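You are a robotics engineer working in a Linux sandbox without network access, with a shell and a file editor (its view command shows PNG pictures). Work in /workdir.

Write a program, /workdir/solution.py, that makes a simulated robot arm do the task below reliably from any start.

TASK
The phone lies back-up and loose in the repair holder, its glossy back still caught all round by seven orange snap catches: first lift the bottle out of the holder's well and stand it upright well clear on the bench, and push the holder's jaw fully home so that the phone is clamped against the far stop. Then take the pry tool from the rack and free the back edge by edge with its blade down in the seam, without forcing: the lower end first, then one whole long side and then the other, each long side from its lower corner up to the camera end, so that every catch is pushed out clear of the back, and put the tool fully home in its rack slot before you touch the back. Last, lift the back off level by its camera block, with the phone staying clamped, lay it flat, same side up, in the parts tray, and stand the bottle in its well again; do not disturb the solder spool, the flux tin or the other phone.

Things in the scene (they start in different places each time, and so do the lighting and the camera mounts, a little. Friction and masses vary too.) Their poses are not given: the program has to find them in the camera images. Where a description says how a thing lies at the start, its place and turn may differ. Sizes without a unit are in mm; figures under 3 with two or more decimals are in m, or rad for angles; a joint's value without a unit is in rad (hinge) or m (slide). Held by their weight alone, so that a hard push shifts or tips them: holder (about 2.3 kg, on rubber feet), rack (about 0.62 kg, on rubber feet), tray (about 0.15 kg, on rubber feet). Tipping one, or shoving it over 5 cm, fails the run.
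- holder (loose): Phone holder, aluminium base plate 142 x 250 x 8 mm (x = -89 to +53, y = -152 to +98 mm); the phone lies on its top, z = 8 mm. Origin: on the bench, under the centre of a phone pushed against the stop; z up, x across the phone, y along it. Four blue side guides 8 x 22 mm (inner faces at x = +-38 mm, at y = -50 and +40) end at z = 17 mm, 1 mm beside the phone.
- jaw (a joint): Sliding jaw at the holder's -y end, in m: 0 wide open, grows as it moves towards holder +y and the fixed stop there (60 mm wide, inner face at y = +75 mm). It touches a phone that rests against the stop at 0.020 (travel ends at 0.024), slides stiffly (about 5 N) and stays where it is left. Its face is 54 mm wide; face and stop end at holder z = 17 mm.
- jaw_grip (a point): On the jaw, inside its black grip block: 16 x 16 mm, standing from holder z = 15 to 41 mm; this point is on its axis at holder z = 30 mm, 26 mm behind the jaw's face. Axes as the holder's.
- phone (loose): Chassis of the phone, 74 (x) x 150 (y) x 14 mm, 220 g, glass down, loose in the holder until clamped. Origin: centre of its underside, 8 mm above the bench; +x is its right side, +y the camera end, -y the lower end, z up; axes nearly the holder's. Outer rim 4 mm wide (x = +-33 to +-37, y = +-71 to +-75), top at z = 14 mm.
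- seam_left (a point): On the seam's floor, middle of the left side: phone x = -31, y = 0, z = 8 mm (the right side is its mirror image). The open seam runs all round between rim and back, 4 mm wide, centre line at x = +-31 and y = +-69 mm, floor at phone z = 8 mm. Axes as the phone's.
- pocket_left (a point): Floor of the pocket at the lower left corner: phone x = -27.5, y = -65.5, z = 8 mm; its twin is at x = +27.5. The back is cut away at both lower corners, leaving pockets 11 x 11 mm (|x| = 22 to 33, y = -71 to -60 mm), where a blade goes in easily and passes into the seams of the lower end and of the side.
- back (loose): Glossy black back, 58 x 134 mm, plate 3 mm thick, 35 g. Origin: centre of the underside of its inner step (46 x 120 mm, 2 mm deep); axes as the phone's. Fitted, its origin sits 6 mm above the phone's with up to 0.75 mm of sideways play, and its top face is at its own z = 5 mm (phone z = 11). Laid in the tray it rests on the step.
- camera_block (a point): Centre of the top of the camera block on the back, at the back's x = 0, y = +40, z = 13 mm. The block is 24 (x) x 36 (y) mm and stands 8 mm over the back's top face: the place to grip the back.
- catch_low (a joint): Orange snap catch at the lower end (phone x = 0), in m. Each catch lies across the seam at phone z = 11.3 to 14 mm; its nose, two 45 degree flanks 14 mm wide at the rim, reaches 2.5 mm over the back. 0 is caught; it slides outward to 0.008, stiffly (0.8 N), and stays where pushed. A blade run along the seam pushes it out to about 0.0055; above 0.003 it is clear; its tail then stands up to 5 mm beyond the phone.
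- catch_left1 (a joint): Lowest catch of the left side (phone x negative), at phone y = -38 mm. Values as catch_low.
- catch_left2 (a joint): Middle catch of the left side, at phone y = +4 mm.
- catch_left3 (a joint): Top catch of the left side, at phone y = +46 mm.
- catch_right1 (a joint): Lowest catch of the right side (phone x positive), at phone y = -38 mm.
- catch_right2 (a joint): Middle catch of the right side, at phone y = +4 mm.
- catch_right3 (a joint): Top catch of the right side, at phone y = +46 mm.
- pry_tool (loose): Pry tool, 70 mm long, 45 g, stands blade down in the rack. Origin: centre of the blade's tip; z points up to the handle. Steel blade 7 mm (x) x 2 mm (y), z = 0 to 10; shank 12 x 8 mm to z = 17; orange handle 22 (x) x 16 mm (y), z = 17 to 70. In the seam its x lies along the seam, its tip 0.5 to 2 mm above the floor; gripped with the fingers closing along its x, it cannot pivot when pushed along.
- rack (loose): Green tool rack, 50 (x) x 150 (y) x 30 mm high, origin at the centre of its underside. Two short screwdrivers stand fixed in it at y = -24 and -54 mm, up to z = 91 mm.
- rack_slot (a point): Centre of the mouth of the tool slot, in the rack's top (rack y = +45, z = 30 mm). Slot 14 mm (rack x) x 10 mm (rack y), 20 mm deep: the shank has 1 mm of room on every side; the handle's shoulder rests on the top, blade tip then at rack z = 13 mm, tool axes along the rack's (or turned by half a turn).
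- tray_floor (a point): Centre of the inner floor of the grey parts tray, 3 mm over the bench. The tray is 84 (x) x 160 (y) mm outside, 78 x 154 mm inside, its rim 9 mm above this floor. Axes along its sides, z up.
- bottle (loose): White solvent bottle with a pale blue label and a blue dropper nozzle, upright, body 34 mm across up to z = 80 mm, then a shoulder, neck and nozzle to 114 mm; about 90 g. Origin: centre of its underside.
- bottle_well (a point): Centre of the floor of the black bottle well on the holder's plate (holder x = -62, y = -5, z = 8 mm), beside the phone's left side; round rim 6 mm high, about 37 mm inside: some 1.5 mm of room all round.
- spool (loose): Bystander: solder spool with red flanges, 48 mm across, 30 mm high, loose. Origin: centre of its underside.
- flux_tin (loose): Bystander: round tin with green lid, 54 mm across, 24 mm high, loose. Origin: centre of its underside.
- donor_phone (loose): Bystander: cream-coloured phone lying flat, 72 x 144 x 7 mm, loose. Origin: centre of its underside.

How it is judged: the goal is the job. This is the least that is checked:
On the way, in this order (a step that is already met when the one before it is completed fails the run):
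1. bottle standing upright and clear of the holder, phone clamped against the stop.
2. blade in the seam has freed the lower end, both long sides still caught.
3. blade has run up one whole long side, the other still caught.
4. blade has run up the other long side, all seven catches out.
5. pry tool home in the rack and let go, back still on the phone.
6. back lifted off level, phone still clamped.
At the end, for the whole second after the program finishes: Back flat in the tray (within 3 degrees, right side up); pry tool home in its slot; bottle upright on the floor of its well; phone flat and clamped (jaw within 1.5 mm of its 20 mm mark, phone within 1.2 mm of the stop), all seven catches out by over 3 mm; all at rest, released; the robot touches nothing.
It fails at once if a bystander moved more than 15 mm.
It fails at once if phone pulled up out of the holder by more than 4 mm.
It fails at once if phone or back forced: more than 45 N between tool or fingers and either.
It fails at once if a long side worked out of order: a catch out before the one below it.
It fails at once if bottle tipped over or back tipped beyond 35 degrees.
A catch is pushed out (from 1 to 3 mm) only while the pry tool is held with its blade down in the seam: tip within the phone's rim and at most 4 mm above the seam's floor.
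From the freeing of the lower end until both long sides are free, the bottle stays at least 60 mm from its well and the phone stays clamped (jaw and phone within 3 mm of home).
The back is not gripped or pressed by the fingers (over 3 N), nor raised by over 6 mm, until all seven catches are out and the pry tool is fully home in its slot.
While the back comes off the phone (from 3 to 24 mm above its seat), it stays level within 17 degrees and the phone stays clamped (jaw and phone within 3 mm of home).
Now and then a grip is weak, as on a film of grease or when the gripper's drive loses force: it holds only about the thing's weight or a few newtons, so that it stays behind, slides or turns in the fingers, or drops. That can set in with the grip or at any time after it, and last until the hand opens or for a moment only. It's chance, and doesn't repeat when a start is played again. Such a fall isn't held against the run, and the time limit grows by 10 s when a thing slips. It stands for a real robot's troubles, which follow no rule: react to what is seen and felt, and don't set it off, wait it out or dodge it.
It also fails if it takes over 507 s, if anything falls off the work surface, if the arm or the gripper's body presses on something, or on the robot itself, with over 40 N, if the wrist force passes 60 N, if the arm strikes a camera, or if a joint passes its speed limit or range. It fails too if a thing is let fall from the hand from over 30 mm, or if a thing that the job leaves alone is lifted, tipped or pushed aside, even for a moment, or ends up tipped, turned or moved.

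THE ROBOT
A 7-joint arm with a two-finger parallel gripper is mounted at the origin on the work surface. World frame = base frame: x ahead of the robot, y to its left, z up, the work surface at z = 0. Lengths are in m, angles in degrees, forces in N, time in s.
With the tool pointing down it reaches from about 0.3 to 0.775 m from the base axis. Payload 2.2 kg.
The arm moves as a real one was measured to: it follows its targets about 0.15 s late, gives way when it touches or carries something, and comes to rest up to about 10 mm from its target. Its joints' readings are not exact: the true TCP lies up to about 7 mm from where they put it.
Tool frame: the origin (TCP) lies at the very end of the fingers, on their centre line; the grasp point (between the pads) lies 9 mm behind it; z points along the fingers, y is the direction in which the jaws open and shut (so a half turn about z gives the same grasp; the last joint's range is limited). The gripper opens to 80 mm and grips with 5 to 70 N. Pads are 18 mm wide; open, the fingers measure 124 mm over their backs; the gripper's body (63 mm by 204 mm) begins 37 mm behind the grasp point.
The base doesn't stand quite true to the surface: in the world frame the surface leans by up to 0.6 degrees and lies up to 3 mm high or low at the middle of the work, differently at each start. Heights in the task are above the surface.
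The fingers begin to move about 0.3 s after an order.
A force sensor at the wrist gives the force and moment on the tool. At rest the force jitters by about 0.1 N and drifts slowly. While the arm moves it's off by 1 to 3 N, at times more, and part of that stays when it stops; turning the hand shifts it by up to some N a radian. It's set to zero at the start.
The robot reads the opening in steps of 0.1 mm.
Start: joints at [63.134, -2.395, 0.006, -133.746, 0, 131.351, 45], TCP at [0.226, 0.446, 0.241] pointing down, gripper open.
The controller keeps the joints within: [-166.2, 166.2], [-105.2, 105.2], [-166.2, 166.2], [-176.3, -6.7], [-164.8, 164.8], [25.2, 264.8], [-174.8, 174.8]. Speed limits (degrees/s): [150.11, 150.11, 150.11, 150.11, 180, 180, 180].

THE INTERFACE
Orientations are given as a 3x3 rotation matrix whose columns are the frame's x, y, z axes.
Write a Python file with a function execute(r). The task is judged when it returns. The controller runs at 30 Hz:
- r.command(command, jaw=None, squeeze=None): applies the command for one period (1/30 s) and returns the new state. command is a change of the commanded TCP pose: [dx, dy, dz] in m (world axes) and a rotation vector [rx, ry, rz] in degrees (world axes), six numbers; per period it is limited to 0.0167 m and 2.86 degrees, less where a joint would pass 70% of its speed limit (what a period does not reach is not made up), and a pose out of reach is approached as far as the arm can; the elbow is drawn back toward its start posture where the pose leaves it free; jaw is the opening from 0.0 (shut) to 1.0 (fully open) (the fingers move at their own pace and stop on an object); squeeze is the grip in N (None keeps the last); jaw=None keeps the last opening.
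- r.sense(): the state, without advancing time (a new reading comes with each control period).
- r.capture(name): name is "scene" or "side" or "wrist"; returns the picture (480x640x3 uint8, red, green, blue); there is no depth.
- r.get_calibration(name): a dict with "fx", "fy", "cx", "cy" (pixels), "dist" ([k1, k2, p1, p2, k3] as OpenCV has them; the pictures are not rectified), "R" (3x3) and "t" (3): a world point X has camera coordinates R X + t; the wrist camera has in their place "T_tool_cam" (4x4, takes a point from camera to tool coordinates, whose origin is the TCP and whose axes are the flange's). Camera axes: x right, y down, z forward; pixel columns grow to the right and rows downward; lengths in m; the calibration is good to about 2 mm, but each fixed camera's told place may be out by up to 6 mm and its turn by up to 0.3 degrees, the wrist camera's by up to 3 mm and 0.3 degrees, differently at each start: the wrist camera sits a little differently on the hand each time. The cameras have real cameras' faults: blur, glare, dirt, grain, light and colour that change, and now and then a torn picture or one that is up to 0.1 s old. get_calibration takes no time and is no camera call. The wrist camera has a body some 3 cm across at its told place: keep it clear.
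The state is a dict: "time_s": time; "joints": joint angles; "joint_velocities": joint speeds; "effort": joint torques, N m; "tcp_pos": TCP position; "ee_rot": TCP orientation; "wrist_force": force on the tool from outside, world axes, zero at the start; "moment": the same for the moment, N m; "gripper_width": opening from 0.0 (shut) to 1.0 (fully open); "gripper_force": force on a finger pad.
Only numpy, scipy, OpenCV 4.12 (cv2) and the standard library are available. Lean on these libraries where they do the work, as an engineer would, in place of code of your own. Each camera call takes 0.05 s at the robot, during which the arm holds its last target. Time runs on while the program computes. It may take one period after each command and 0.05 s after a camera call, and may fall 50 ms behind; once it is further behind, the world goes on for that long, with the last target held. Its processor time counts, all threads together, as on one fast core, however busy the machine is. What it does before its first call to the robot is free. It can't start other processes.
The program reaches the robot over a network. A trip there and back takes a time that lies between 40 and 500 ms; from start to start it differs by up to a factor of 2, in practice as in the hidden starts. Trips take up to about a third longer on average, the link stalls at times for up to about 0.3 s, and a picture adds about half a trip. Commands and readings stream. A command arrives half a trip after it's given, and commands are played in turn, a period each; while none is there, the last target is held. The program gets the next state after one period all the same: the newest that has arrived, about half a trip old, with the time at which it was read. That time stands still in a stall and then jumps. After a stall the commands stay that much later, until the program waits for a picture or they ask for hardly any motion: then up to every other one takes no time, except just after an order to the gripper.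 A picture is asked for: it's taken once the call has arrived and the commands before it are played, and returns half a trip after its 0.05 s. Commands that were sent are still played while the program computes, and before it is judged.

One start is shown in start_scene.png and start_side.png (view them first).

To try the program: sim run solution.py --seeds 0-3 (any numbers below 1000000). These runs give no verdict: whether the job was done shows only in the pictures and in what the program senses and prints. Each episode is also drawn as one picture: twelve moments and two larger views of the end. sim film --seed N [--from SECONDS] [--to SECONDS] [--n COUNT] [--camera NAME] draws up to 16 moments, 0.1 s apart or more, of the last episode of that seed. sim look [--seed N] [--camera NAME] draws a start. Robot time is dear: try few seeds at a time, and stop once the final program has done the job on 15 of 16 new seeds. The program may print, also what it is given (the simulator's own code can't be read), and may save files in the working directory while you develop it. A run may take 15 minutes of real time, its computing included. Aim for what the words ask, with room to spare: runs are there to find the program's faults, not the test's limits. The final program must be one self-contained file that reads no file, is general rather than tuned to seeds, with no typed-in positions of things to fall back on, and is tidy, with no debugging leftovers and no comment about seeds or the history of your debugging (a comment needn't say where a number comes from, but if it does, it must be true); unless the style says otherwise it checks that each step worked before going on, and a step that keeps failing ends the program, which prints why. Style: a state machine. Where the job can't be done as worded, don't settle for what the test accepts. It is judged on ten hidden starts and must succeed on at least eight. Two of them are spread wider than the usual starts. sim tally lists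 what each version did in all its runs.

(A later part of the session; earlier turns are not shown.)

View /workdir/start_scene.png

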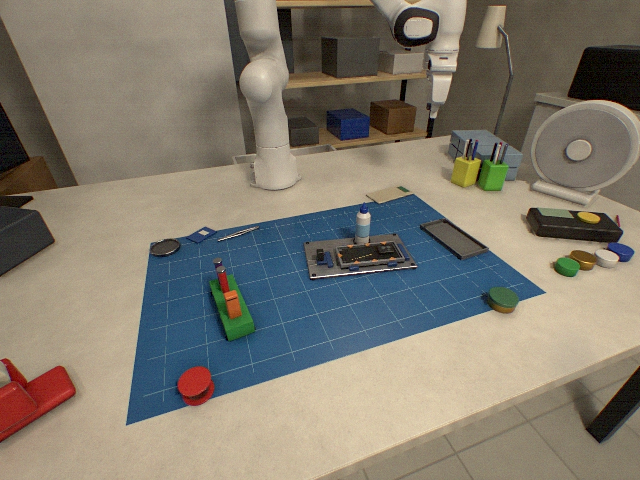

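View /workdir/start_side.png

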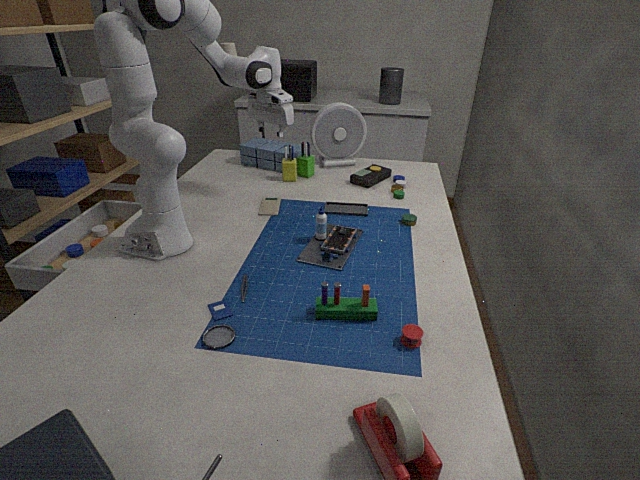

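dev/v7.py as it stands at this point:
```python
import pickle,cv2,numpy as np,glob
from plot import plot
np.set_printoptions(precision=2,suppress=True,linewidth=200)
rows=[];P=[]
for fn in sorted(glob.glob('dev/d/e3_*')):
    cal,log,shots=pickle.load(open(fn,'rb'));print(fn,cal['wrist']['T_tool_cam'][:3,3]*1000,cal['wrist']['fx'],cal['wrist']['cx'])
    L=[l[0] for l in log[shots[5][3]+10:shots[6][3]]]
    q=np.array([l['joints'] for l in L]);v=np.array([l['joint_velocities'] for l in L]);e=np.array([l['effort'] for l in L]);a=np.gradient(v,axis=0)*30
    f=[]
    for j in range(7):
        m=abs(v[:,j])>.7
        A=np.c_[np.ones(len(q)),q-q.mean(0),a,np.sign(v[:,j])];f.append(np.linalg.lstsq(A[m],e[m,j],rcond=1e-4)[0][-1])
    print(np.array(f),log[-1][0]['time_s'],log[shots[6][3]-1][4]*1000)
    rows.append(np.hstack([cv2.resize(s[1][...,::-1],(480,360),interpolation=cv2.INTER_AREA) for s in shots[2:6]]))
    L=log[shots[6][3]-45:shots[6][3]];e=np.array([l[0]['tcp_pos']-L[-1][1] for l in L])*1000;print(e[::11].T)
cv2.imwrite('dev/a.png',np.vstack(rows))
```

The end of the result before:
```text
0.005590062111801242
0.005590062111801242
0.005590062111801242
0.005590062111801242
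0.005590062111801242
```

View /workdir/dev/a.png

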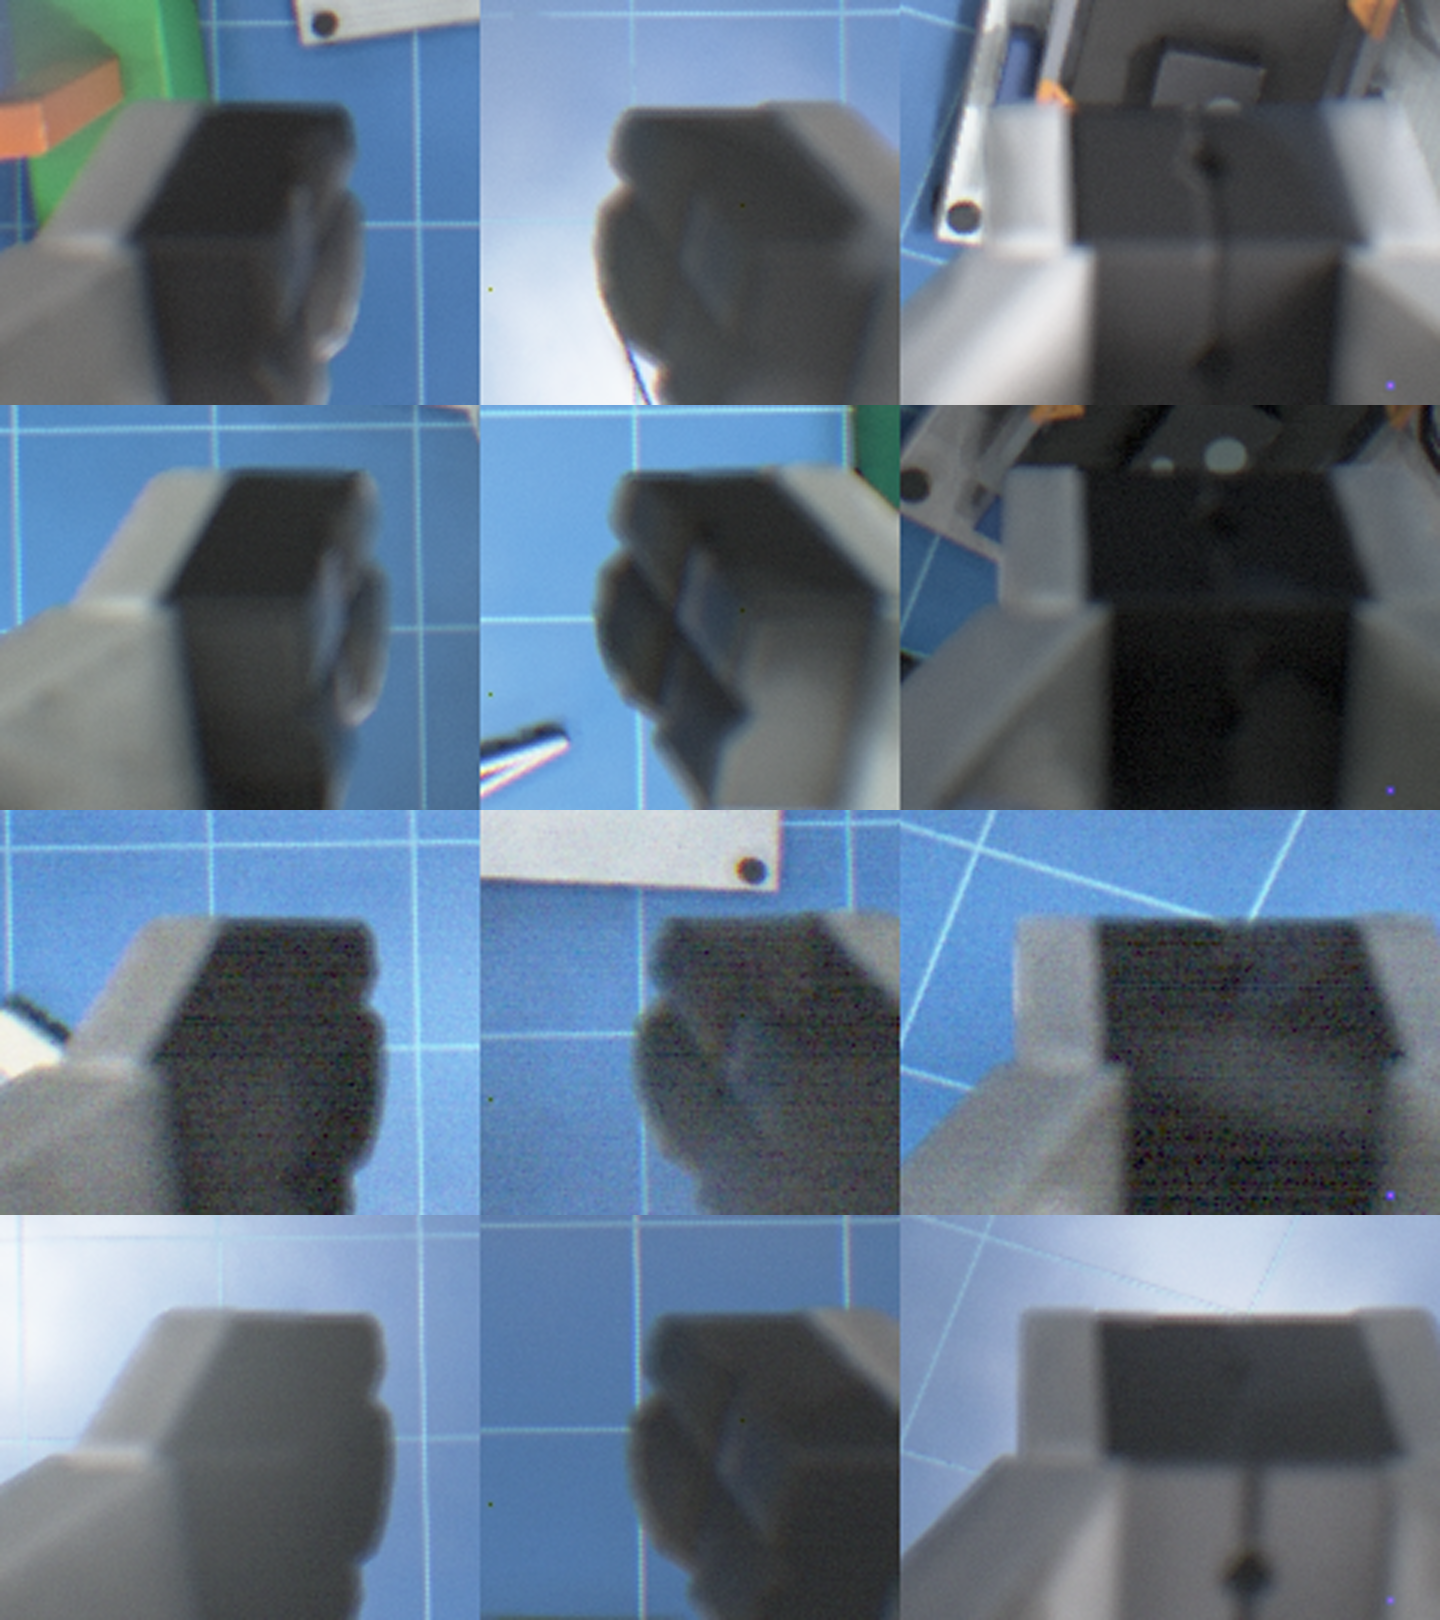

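```bash
cd /workdir && cat > dev/p2_vis.py <<'E'


# ------------------------------------------------------------------ pictures

# Colour mixes that rise where an outline is crossed inwards; ANY takes any change of colour.
ORANGE, GREEN, BLUE = (1, 0, -1), (-0.5, 1, -0.5), (-1, 0, 1)
NOT_BLUE, LIGHT, DARK, ANY = (1, 0, -0.6), (0.3, 0.5, 0.2), (-0.3, -0.5, -0.2), (0, 0, 0)


def box_corners(x, y, z):
    return np.array([[a, b, c] for a in x for b in y for c in z]) * MM


class View:
    """A wrist picture, the camera that took it, and which pixels the hand does not cover."""

    def __init__(self, picture, calibration, hand, mount, opening, held=None):
        self.image = cv2.GaussianBlur(cv2.medianBlur(picture, 3).astype(np.float32), (0, 0), 0.8)
        self.focal = np.array([calibration["fx"], calibration["fy"]])
        self.centre = np.array([calibration["cx"], calibration["cy"]])
        self.hand, self.mount, self.opening = hand, mount, opening
        self.clear = np.ones(picture.shape[:2], np.uint8)
        gap = opening / 2 / MM
        for side in (-1, 1):
            self.cover(hand.apply(np.vstack([
                box_corners((-12, 12), (side * (gap - 3), side * (gap + 18)), (2, -18)),
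                box_corners((0, 15), (side * gap, side * (gap + 34)), (-40,))])))
        if held is not None:
            self.cover(hand.apply(held))

    @property
    def camera(self):
        return self.hand @ self.mount

    def cover(self, points):
        cv2.fillConvexPoly(self.clear, cv2.convexHull(self.project(points).astype(np.int32)), 0)

    def project(self, points):
        local = self.camera.local(points)
        return local[..., :2] / np.maximum(local[..., 2:], 5 * MM) * self.focal + self.centre

    def colours(self, pixels):
        """Colours at a 2-D array of pixel places, and whether they can be seen."""
        pixels = pixels.astype(np.float32)
        return (cv2.remap(self.image, pixels, None, cv2.INTER_LINEAR, borderMode=cv2.BORDER_REPLICATE),
                cv2.remap(self.clear, pixels, None, cv2.INTER_NEAREST) > 0)


def tint(colours, mix):
    """Strength of a colour mix, independent of the brightness."""
    return colours @ np.float32(mix) / (colours.mean(-1) + 15)


# ------------------------------------------------------------------ outlines and their fitting
# An outline is an array of rows: point (m), direction along, direction inwards, colour mix.

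def edge(start, end, inwards, mix, step=3.0):
    start, end = np.array(start, float), np.array(end, float)
    length = np.linalg.norm(end - start)
    count = max(round(length / step), 2)
    points = start + np.outer((np.arange(count) + 1) / (count + 1), end - start)
    return np.hstack([points * MM, np.tile(np.r_[(end - start) / length, inwards, mix], (count, 1))])


def polygon(corners, top, mix, step=3.0, eye=None, bottom=None):
    """Anticlockwise top face; given the eye, sides that face it are outlined at `bottom` or left out."""
    rows = []
    for a, b in zip(corners, np.roll(corners, -1, axis=0)):
        inwards = np.array([a[1] - b[1], b[0] - a[0], 0]) / np.linalg.norm(b - np.array(a))
        facing = eye is not None and (eye / MM - [*a, top]) @ inwards < -0.08 * (eye[2] / MM - top)
        height = bottom if facing else top
        if height is not None:
            rows.append(edge([*a, height], [*b, height], inwards, mix, step))
    return np.vstack(rows)


def rectangle(x, y, top, mix, **options):
    return polygon([(x[0], y[0]), (x[1], y[0]), (x[1], y[1]), (x[0], y[1])], top, mix, **options)


def find_edges(view, pose, outline, reach):
    """Search across the outline; returns its points, the edges' pixels, normals and weights."""
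    points = pose.apply(outline[:, :3])
    pixels = view.project(points)
    along = view.project(points + outline[:, 3:6] @ pose.R.T * MM) - pixels
    inwards = view.project(points + outline[:, 6:9] @ pose.R.T * MM) - pixels
    along /= np.linalg.norm(along, axis=1, keepdims=True) + 1e-9
    normals = along[:, ::-1] * [1, -1]
    normals *= np.sign(np.sum(normals * inwards, axis=1, keepdims=True))
    offsets = np.arange(-reach - 2, reach + 3)
    colours, seen = view.colours(pixels[:, None] + offsets[:, None] * normals[:, None])
    change = colours[:, 2:] - colours[:, :-2]
    mixes = outline[:, 9:]
    rise = np.where(mixes.any(1, keepdims=True), np.einsum("nkc,nc->nk", change, mixes),
                    np.linalg.norm(change, axis=2) / 2)
    inner = rise[:, 1:-1]
    peaks = np.where((inner >= rise[:, :-2]) & (inner > rise[:, 2:]), inner, 0)
    peaks *= np.exp(-0.5 * (offsets[2:-2] / reach) ** 2)
    best, rows = peaks.argmax(1), np.arange(len(points))
    before, peak, after = (rise[rows, best + k] for k in range(3))
    shift = best - reach + np.clip((after - before) / (2 * (2 * peak - before - after) + 1e-6), -1, 1)
    weights = np.clip((peaks[rows, best] - 2) / 8, 0, 1)
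    seen = seen[:, reach:reach + 5].all(1)
    return outline[seen, :3], (pixels + shift[:, None] * normals)[seen], normals[seen], weights[seen]


def fit(views, pose, model, spread, reaches=(10, 6, 3, 2)):
    """Move `pose` so that model(eye) lies on the pictures' edges.

    `spread` is how far the pose may be out along and about its own axes (mm, degrees).
    Returns the pose and the share of the visible outline that found its edge.
    """
    scale = np.r_[np.multiply(spread[:3], MM), np.radians(spread[3:])]

    def placed(x):
        return pose @ Pose(x[:3] * scale[:3], rot(x[3:] * scale[3:]))

    def misses(x):
        moved = placed(x)
        return np.concatenate([np.sum((view.project(moved.apply(points)) - pixels) * normals, axis=1)
                               for view, (points, pixels, normals, _) in zip(views, found)])

    x = np.zeros(6)
    for reach in reaches:
        now = placed(x)
        found = [find_edges(view, now, model(now.local(view.camera.p)), reach) for view in views]
        weights = np.concatenate([part[3] for part in found])
        if len(weights) < 12:
            return pose, 0.0
        base = misses(x)
        slopes = np.transpose([(misses(x + step) - base) / 0.01 for step in 0.01 * np.eye(6)])
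        x = least_squares(lambda y: np.r_[weights * (base + slopes @ (y - x)), y], x,
                          lambda y: np.vstack([weights[:, None] * slopes, np.eye(6)]),
                          loss="cauchy", f_scale=max(reach / 4, 0.7), max_nfev=15).x
    return placed(x), float(np.mean((np.abs(misses(x)) < 1.5) & (weights > 0.2)))


# ------------------------------------------------------------------ the things' outlines (mm)

CATCHES = {"low": [(0, -71)],
           "left": [(-33, -38), (-33, 4), (-33, 46)],
           "right": [(33, -38), (33, 4), (33, 46)]}    # where each crosses the rim's inner face


def catch_axes(x, y):
    """Directions across a catch and towards its nose."""
    nose = np.array([0.0, 1.0]) if x == 0 else np.array([-np.sign(x), 0.0])
    return np.array([nose[1], -nose[0]]), nose


def holder_outline(eye):
    parts = [rectangle((-89, 53), (-152, 98), 8, NOT_BLUE, step=4)]
    for x in ((-46, -38), (38, 46)):
        for y in (-50, 40):
            parts.append(rectangle(x, (y - 11, y + 11), 17, BLUE, eye=eye))
    return np.vstack(parts)


def phone_outline(eye, caught=CATCHES):
    parts = [rectangle((-37, 37), (-75, 75), 14, ANY, eye=eye), rectangle((-33, 33), (-71, 71), 14, DARK)]
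    for side in caught:
        for base in CATCHES[side]:
            across, nose = catch_axes(*base)
            corners = [base - 6.5 * across, base + 6.5 * across, base + 6.5 * nose]
            parts.append(polygon(corners, 14, ORANGE, step=1.2, eye=eye, bottom=12))
    return np.vstack(parts)


def jaw_outline(eye):
    """The jaw's bar; origin on the bench under the middle of its face."""
    return rectangle((-27, 27), (-12, 0), 17, BLUE, step=2, eye=eye)


def rack_outline(eye):
    return rectangle((-25, 25), (-75, 75), 30, GREEN, eye=eye)


def handle_top_outline(eye):
    return rectangle((-11, 11), (-8, 8), 70, ORANGE, step=1, eye=eye)


def tray_outline(eye):
    return rectangle((-42, 42), (-80, 80), 12, ANY, eye=eye)


def finger_outline(eye):
    """Silhouette of the fully open fingertips, in the hand's frame."""
    parts = []
    for side in (-1, 1):
        parts += [edge((8.8, side * 42, 0), (8.8, side * 54, 0), (-1, 0, 0), NOT_BLUE, 0.8),
                  edge((-1, side * 40.2, 0), (-4, side * 40.6, 0), (0, side, 0), NOT_BLUE, 0.3),
                  edge((8.8, side * 55, -2), (8.8, side * 55, -14), (0, -side, 0), NOT_BLUE, 1.0)]
    return np.vstack(parts)


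# ------------------------------------------------------------------ map of the bench

class BenchMap:
    """The survey pictures projected onto level planes; rows run along x, columns along y."""

    CELL = 2 * MM
    CORNER = np.array([0.2, -0.56])
    SHAPE = (340, 560)

    def __init__(self, views):
        self.views = views
        self.places = np.moveaxis(np.indices(self.SHAPE), 0, -1) * self.CELL + self.CORNER
        self.taken = np.zeros(self.SHAPE, bool)

    def layers(self, height, feature):
        """feature(colours) from each picture, NaN where that picture does not show the cell."""
        points = np.dstack([self.places, np.full(self.SHAPE, height * MM)])
        for view in self.views:
            colours, seen = view.colours(view.project(points))
            values = feature(colours).astype(np.float32)
            values[cv2.erode(seen.astype(np.uint8), np.ones((3, 3))) == 0] = np.nan
            yield values

    def mean(self, height, feature):
        stack = np.array(list(self.layers(height, feature)))
        return (np.nansum(stack, 0) / np.maximum(np.isfinite(stack).sum(0), 1)).astype(np.float32)

    def gather(self, layer, points_mm, yaw):
        """For every cell: the layer's mean at these points of a thing placed there."""
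        shifts = np.rint(np.array(points_mm) * MM @ rot(UP * yaw)[:2, :2].T / self.CELL).astype(int)
        margin = np.abs(shifts).max()
        padded, (rows, columns) = np.pad(layer, margin), self.SHAPE
        return sum(padded[i:i + rows, j:j + columns] for i, j in shifts + margin) / len(shifts)

    def best(self, score, turn, step):
        allowed = ~self.taken & (np.linalg.norm(self.places, axis=2) < 0.82)
        candidates = []
        for yaw in np.radians(np.arange(0, turn, step)):
            scores = np.where(allowed, score(yaw), -1)
            cell = np.unravel_index(scores.argmax(), self.SHAPE)
            candidates.append((scores[cell], yaw, cell))
        _, yaw, cell = max(candidates)
        return Pose.flat(*self.places[cell], 0, yaw)

    def distance(self, pose, x, y):
        """Every cell's distance from a rectangle (mm) in a thing's frame."""
        local = (self.places - pose.p[:2]) @ pose.R[:2, :2]
        nearest = np.clip(local, np.array([x[0], y[0]]) * MM, np.array([x[1], y[1]]) * MM)
        return np.linalg.norm(local - nearest, axis=2)

    def find_holder(self):
        def small_orange(colours):
            orange = np.maximum(tint(colours, ORANGE), 0)
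            return np.clip(cv2.morphologyEx(orange, cv2.MORPH_TOPHAT, np.ones((7, 7))), 0, 0.4)

        spots = cv2.GaussianBlur(self.mean(22, small_orange), (0, 0), 1.2)
        points = [base + 2.2 * catch_axes(*base)[1] for side in CATCHES.values() for base in side]
        pose = self.best(lambda yaw: self.gather(spots, points, yaw), 360, 3)
        self.taken |= self.distance(pose, (-89, 53), (-152, 98)) < 15 * MM
        return pose

    def find_rack(self):
        green = self.mean(30, lambda colours: np.clip(tint(colours, GREEN) * 5 - 0.4, 0, 1))
        green = cv2.blur(green, (5, 5))
        orange = cv2.blur(self.mean(83, lambda colours: np.clip(tint(colours, (1, -0.3, -0.7)) * 2, 0, 1)), (7, 7))
        inside = [(x, y) for x in (-19, 19) for y in (-69, -40, 0, 20, 69)]
        outside = [(x, y) for x in (-34, 34) for y in (-60, 0, 60)] + [(0, -84), (0, 84)]

        def score(yaw):
            body = self.gather(green, inside, yaw) - 0.5 * self.gather(green, outside, yaw)
            return body + 0.4 * self.gather(orange, [(0, 45)], yaw)

        pose = self.best(score, 360, 4)
        self.taken |= self.distance(pose, (-25, 25), (-75, 75)) < 15 * MM
        return pose

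    def find_tray(self):
        def structure(colours):
            logs = np.log(colours + 15)
            gx, gy = (cv2.Sobel(logs, cv2.CV_32F, *order, scale=1 / 8) for order in ((0, 1), (1, 0)))
            tensor = np.dstack([(gx * gx).sum(2), (2 * gx * gy).sum(2), (gy * gy).sum(2)])
            return tensor / (tensor[..., :1] + tensor[..., 2:] + 0.01)

        tensor = cv2.GaussianBlur(self.mean(12, structure), (0, 0), 0.8)
        grey = self.mean(3, lambda colours: np.clip(1.5 - np.ptp(colours, axis=2) / colours.mean(2).clip(20) * 3, 0, 1))
        grey = cv2.blur(grey, (9, 9)) * ~self.taken
        floor = self.gather(grey, [(x, y) for x in (-22, 0, 22) for y in (-22, 0, 22)], 0)

        def score(yaw):
            c, s = np.cos(yaw), np.sin(yaw)
            across, along = tensor @ np.float32([c * c, c * s, s * s]), tensor @ np.float32([s * s, -c * s, c * c])
            sides = [self.gather(across, [(x, y) for y in range(-70, 71, 28)], yaw) for x in (-41, 41)]
            ends = [self.gather(along, [(x, y) for x in (-30, -10, 10, 30)], yaw) for y in (-79, 79)]
            return (np.mean(sides + ends, 0) + np.min(sides + ends, 0)) * floor

        return self.best(score, 180, 3)

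    def bare_mat(self):
        """Cells that some picture shows as plain mat."""
        def plain(colours):
            colours = cv2.medianBlur(colours, 5)
            logs = np.log(colours + 15)
            rough = cv2.morphologyEx(logs, cv2.MORPH_GRADIENT, np.ones((3, 3))).max(2)
            return (tint(colours, BLUE) > 0.3) & (tint(colours, (-1, 1, 0)) > 0.1) & (rough < 0.25)

        return self.mean(0, plain) > 0.1
E
cat > dev/lib.py <<'E'
import pickle,glob,sys,time
exec(open('/workdir/dev/p1_arm.py').read());exec(open('/workdir/dev/p2_vis.py').read())
np.set_printoptions(precision=2,suppress=True,linewidth=200)
def mkview(cal,sh,mount=None,held=None):
    T=cal['wrist']['T_tool_cam'];s=sh[2]
    v=View(sh[1],cal['wrist'],Pose(s['tcp_pos'],s['ee_rot']),mount or Pose(T[:3,3],T[:3,:3]),s['gripper_width']*.08,held);v.raw=sh[1];return v
def draw(v,items,k=2,gain=1):
    im=cv2.resize(cv2.convertScaleAbs(v.raw[...,::-1],alpha=gain),None,fx=k,fy=k,interpolation=cv2.INTER_CUBIC)
    for pose,model in items:
        for u in v.project(pose.apply(model(pose.local(v.camera.p))[:,:3])):
            cv2.circle(im,tuple(int(x) for x in np.clip((u+.5)*k,-1e4,1e4)),1,(0,255,255),-1)
    return im
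def ps(p):return f'{p.p*1000} {np.degrees(rotvec(p.R@rot(-UP*p.yaw)))[:2]} {np.degrees(p.yaw):.2f}'
E
cat > dev/t1.py <<'E'
from lib import *
rows=[];R2=[]
for fn in sorted(glob.glob('dev/d/e3_*')):
    cal,log,shots=pickle.load(open(fn,'rb'));V=[mkview(cal,s) for s in shots[2:]]
    t=time.process_time()
    B=BenchMap(V[:3]);h=B.find_holder();t1=time.process_time();r=B.find_rack();t2=time.process_time();tr=B.find_tray();t3=time.process_time();bm=B.bare_mat()
    print(fn,t1-t,t2-t1,t3-t2)
    sp=(8,8,5,.4,.4,3)
    h,q=fit(V[:3],h,holder_outline,sp);print('holder',ps(h),q);r,q=fit(V[:3],r,rack_outline,sp);print('rack',ps(r),q);tr,q=fit(V[:3],tr,tray_outline,sp);print('tray',ps(tr),q,time.process_time()-t3)
    for v in V[3:]:
        h2,q=fit([v],h,holder_outline,sp,(16,10,6,3,2));p,q2=fit([v],h2@Pose([0,-.003,.008],np.eye(3)),phone_outline,(2,5,.3,0,0,1));j,q3=fit([v],h2@Pose([0,-.093,0],np.eye(3)),jaw_outline,(1,8,0,0,0,0))
        print('  h',ps(h2),round(q,2),'p',ps(h2.inverse()@p),round(q2,2),h2.local(j.p)*1000,round(q3,2))
        if v is V[3]:R2.append(draw(v,[(h2,holder_outline),(p,phone_outline),(j,jaw_outline)],1.5))
    rows.append(np.hstack([draw(v,[(h,holder_outline),(r,rack_outline),(tr,tray_outline),(r@Pose([0,.045,.013],np.eye(3)),handle_top_outline)],.75) for v in V[:3]]+[cv2.resize(np.dstack([bm[::-1,::-1].astype(np.uint8)*255]*3),(560,360))]))
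cv2.imwrite('dev/a.png',np.vstack(rows));cv2.imwrite('dev/b.png',np.vstack([np.hstack(R2[:2]),np.hstack(R2[2:4])]))
E
export OMP_NUM_THREADS=1; python3 dev/t1.py
```

View /workdir/dev/a.png

View /workdir/dev/b.png

```text
dev/d/e3_027f.pkl 0.13078978000000002 0.23075742899999996 0.32652553000000006
holder [542.14  78.02   4.56] [-2.9  -1.41] 9.05 0.5494137353433836
rack [390.58 217.94   0.76] [-0.85  5.68] -82.24 0.8461538461538461
tray [ 545.35 -376.64   -5.02] [-0.02  0.09] 82.87 0.963302752293578 0.14106136999999985
  h [535.87  82.91   0.69] [-1.12  0.02] 9.70 0.89 p [ 0.05 -3.45  7.98] [-0.  0.] -0.18 0.8 [  0.03 -92.83  -0.  ] 0.85
  h [537.33  82.93   1.64] [-1.17 -0.2 ] 9.76 0.91 p [ 0.11 -3.51  8.02] [0. 0.] -0.18 0.81 [  0.15 -92.9    0.  ] 0.85
  h [535.82  83.72   0.27] [-1.31 -0.24] 9.97 0.93 p [ 0.64 -3.19  8.15] [-0.  0.] -0.24 0.82 [  0.5  -92.79  -0.  ] 1.0
dev/d/e3_248c.pkl 0.10986504000000008 0.19513515000000003 0.28484913
holder [536.44  62.22   3.43] [-2.88  0.67] -10.88 0.5317604355716878
rack [ 480.63 -318.49    4.99] [0.01 0.02] -84.86 0.9285714285714286
tray [662.43 244.85 -14.66] [-4.06  0.22] 91.36 0.8892988929889298 0.12894059000000002
  h [529.04  67.21   2.45] [-1.22  0.13] -10.34 0.92 p [ 0.01 -4.15  8.31] [-0.  0.] -0.03 0.77 [  0.93 -87.19   0.  ] 0.64
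  h [530.15  67.24   1.38] [-1.22  0.14] -10.36 0.92 p [ 0.1  -4.14  8.45] [-0.  0.] -0.04 0.79 [  0.97 -87.04  -0.  ] 0.73
  h [529.24  67.08   0.82] [-1.01 -0.1 ] -10.33 0.88 p [ 0.41 -4.17  9.21] [ 0. -0.] -0.05 0.75 [  0.11 -87.24  -0.  ] 0.73
dev/d/e3_3d26.pkl 0.10832779000000015 0.20924457000000007 0.29188758000000004
holder [ 508.96 -123.94   10.06] [-0.89 -1.31] -2.23 0.553014553014553
rack [566.14 335.95   9.92] [-0.    0.01] -86.45 0.9767441860465116
tray [ 571.69 -377.57   -2.25] [-0.08  0.22] 96.13 0.981651376146789 0.12539582999999999
  h [ 484.08 -124.85  -35.37] [-0.96 -1.29] -1.94 0.72 p [-5.81 -9.43 -3.64] [ 0. -0.] -0.98 0.27 [  0. -93.   0.] 0.0
  h [ 512.83 -119.08   14.77] [ -2.91 -12.38] -0.44 0.72 p [ 0.8  -1.69  7.96] [-0. -0.] 0.66 0.23 [ -0. -93.   0.] 0.0
  h [ 514.41 -123.57   48.76] [-0.91 -1.3 ] -2.16 0.64 p [-0.97 -1.52  8.  ] [ 0. -0.] 0.35 0.17 [ -0. -93.   0.] 0.0
dev/d/e3_4bfc.pkl 0.10649083000000026 0.19146163000000005 0.27063444999999975
holder [585.46 -63.6    6.87] [-1.11 -0.15] 8.91 0.5589660743134087
rack [ 400.8  -367.49    0.43] [ 0. -0.] -92.36 0.835820895522388
tray [599.6  307.86 -21.13] [ 0.97 -7.92] 97.59 0.7929515418502202 0.12663804
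  h [579.28 -57.44   4.04] [-1.14 -0.22] 9.39 0.89 p [ 0.5  -1.64  9.45] [ 0. -0.] 0.34 0.81 [  0.42 -91.69  -0.  ] 0.88
  h [580.89 -57.48   2.3 ] [-1.15 -0.21] 9.40 0.89 p [ 0.41 -1.64  9.25] [0. 0.] 0.33 0.81 [  0.33 -91.66  -0.  ] 0.88
  h [578.29 -56.74   1.75] [-1.32  0.01] 9.61 0.87 p [ 0.74 -1.97 10.81] [-0. -0.] 0.19 0.88 [ -0. -93.  -0.] 0.0
dev/d/e3_7c01.pkl 0.09982295000000008 0.2130720299999993 0.29900828900000054
holder [681.7   83.69   8.34] [-3.64 -1.88] 11.21 0.5220338983050847
rack [ 598.38 -201.31   12.26] [-6.33 -1.26] -89.64 0.7477064220183486
tray [428.04 189.06  -7.51] [2.26 0.02] 93.96 1.0 0.1330294099999998
  h [674.56  76.16  14.87] [ 7.09 -3.6 ] 9.36 0.63 p [ 0.7  -2.59 10.39] [ 0. -0.] 1.23 0.58 [ -0.24 -87.39  -0.  ] 0.54
  h [673.99  77.6   12.97] [ 6.1  -2.86] 9.85 0.65 p [ 0.66 -4.09 12.62] [ 0. -0.] 1.09 0.56 [ -0.7  -88.82   0.  ] 0.39
  h [669.2   90.03   1.77] [-0.8  -0.54] 11.98 0.92 p [ 0.52 -2.62  8.52] [-0. -0.] 0.14 0.81 [  0.58 -92.78  -0.  ] 1.0
```

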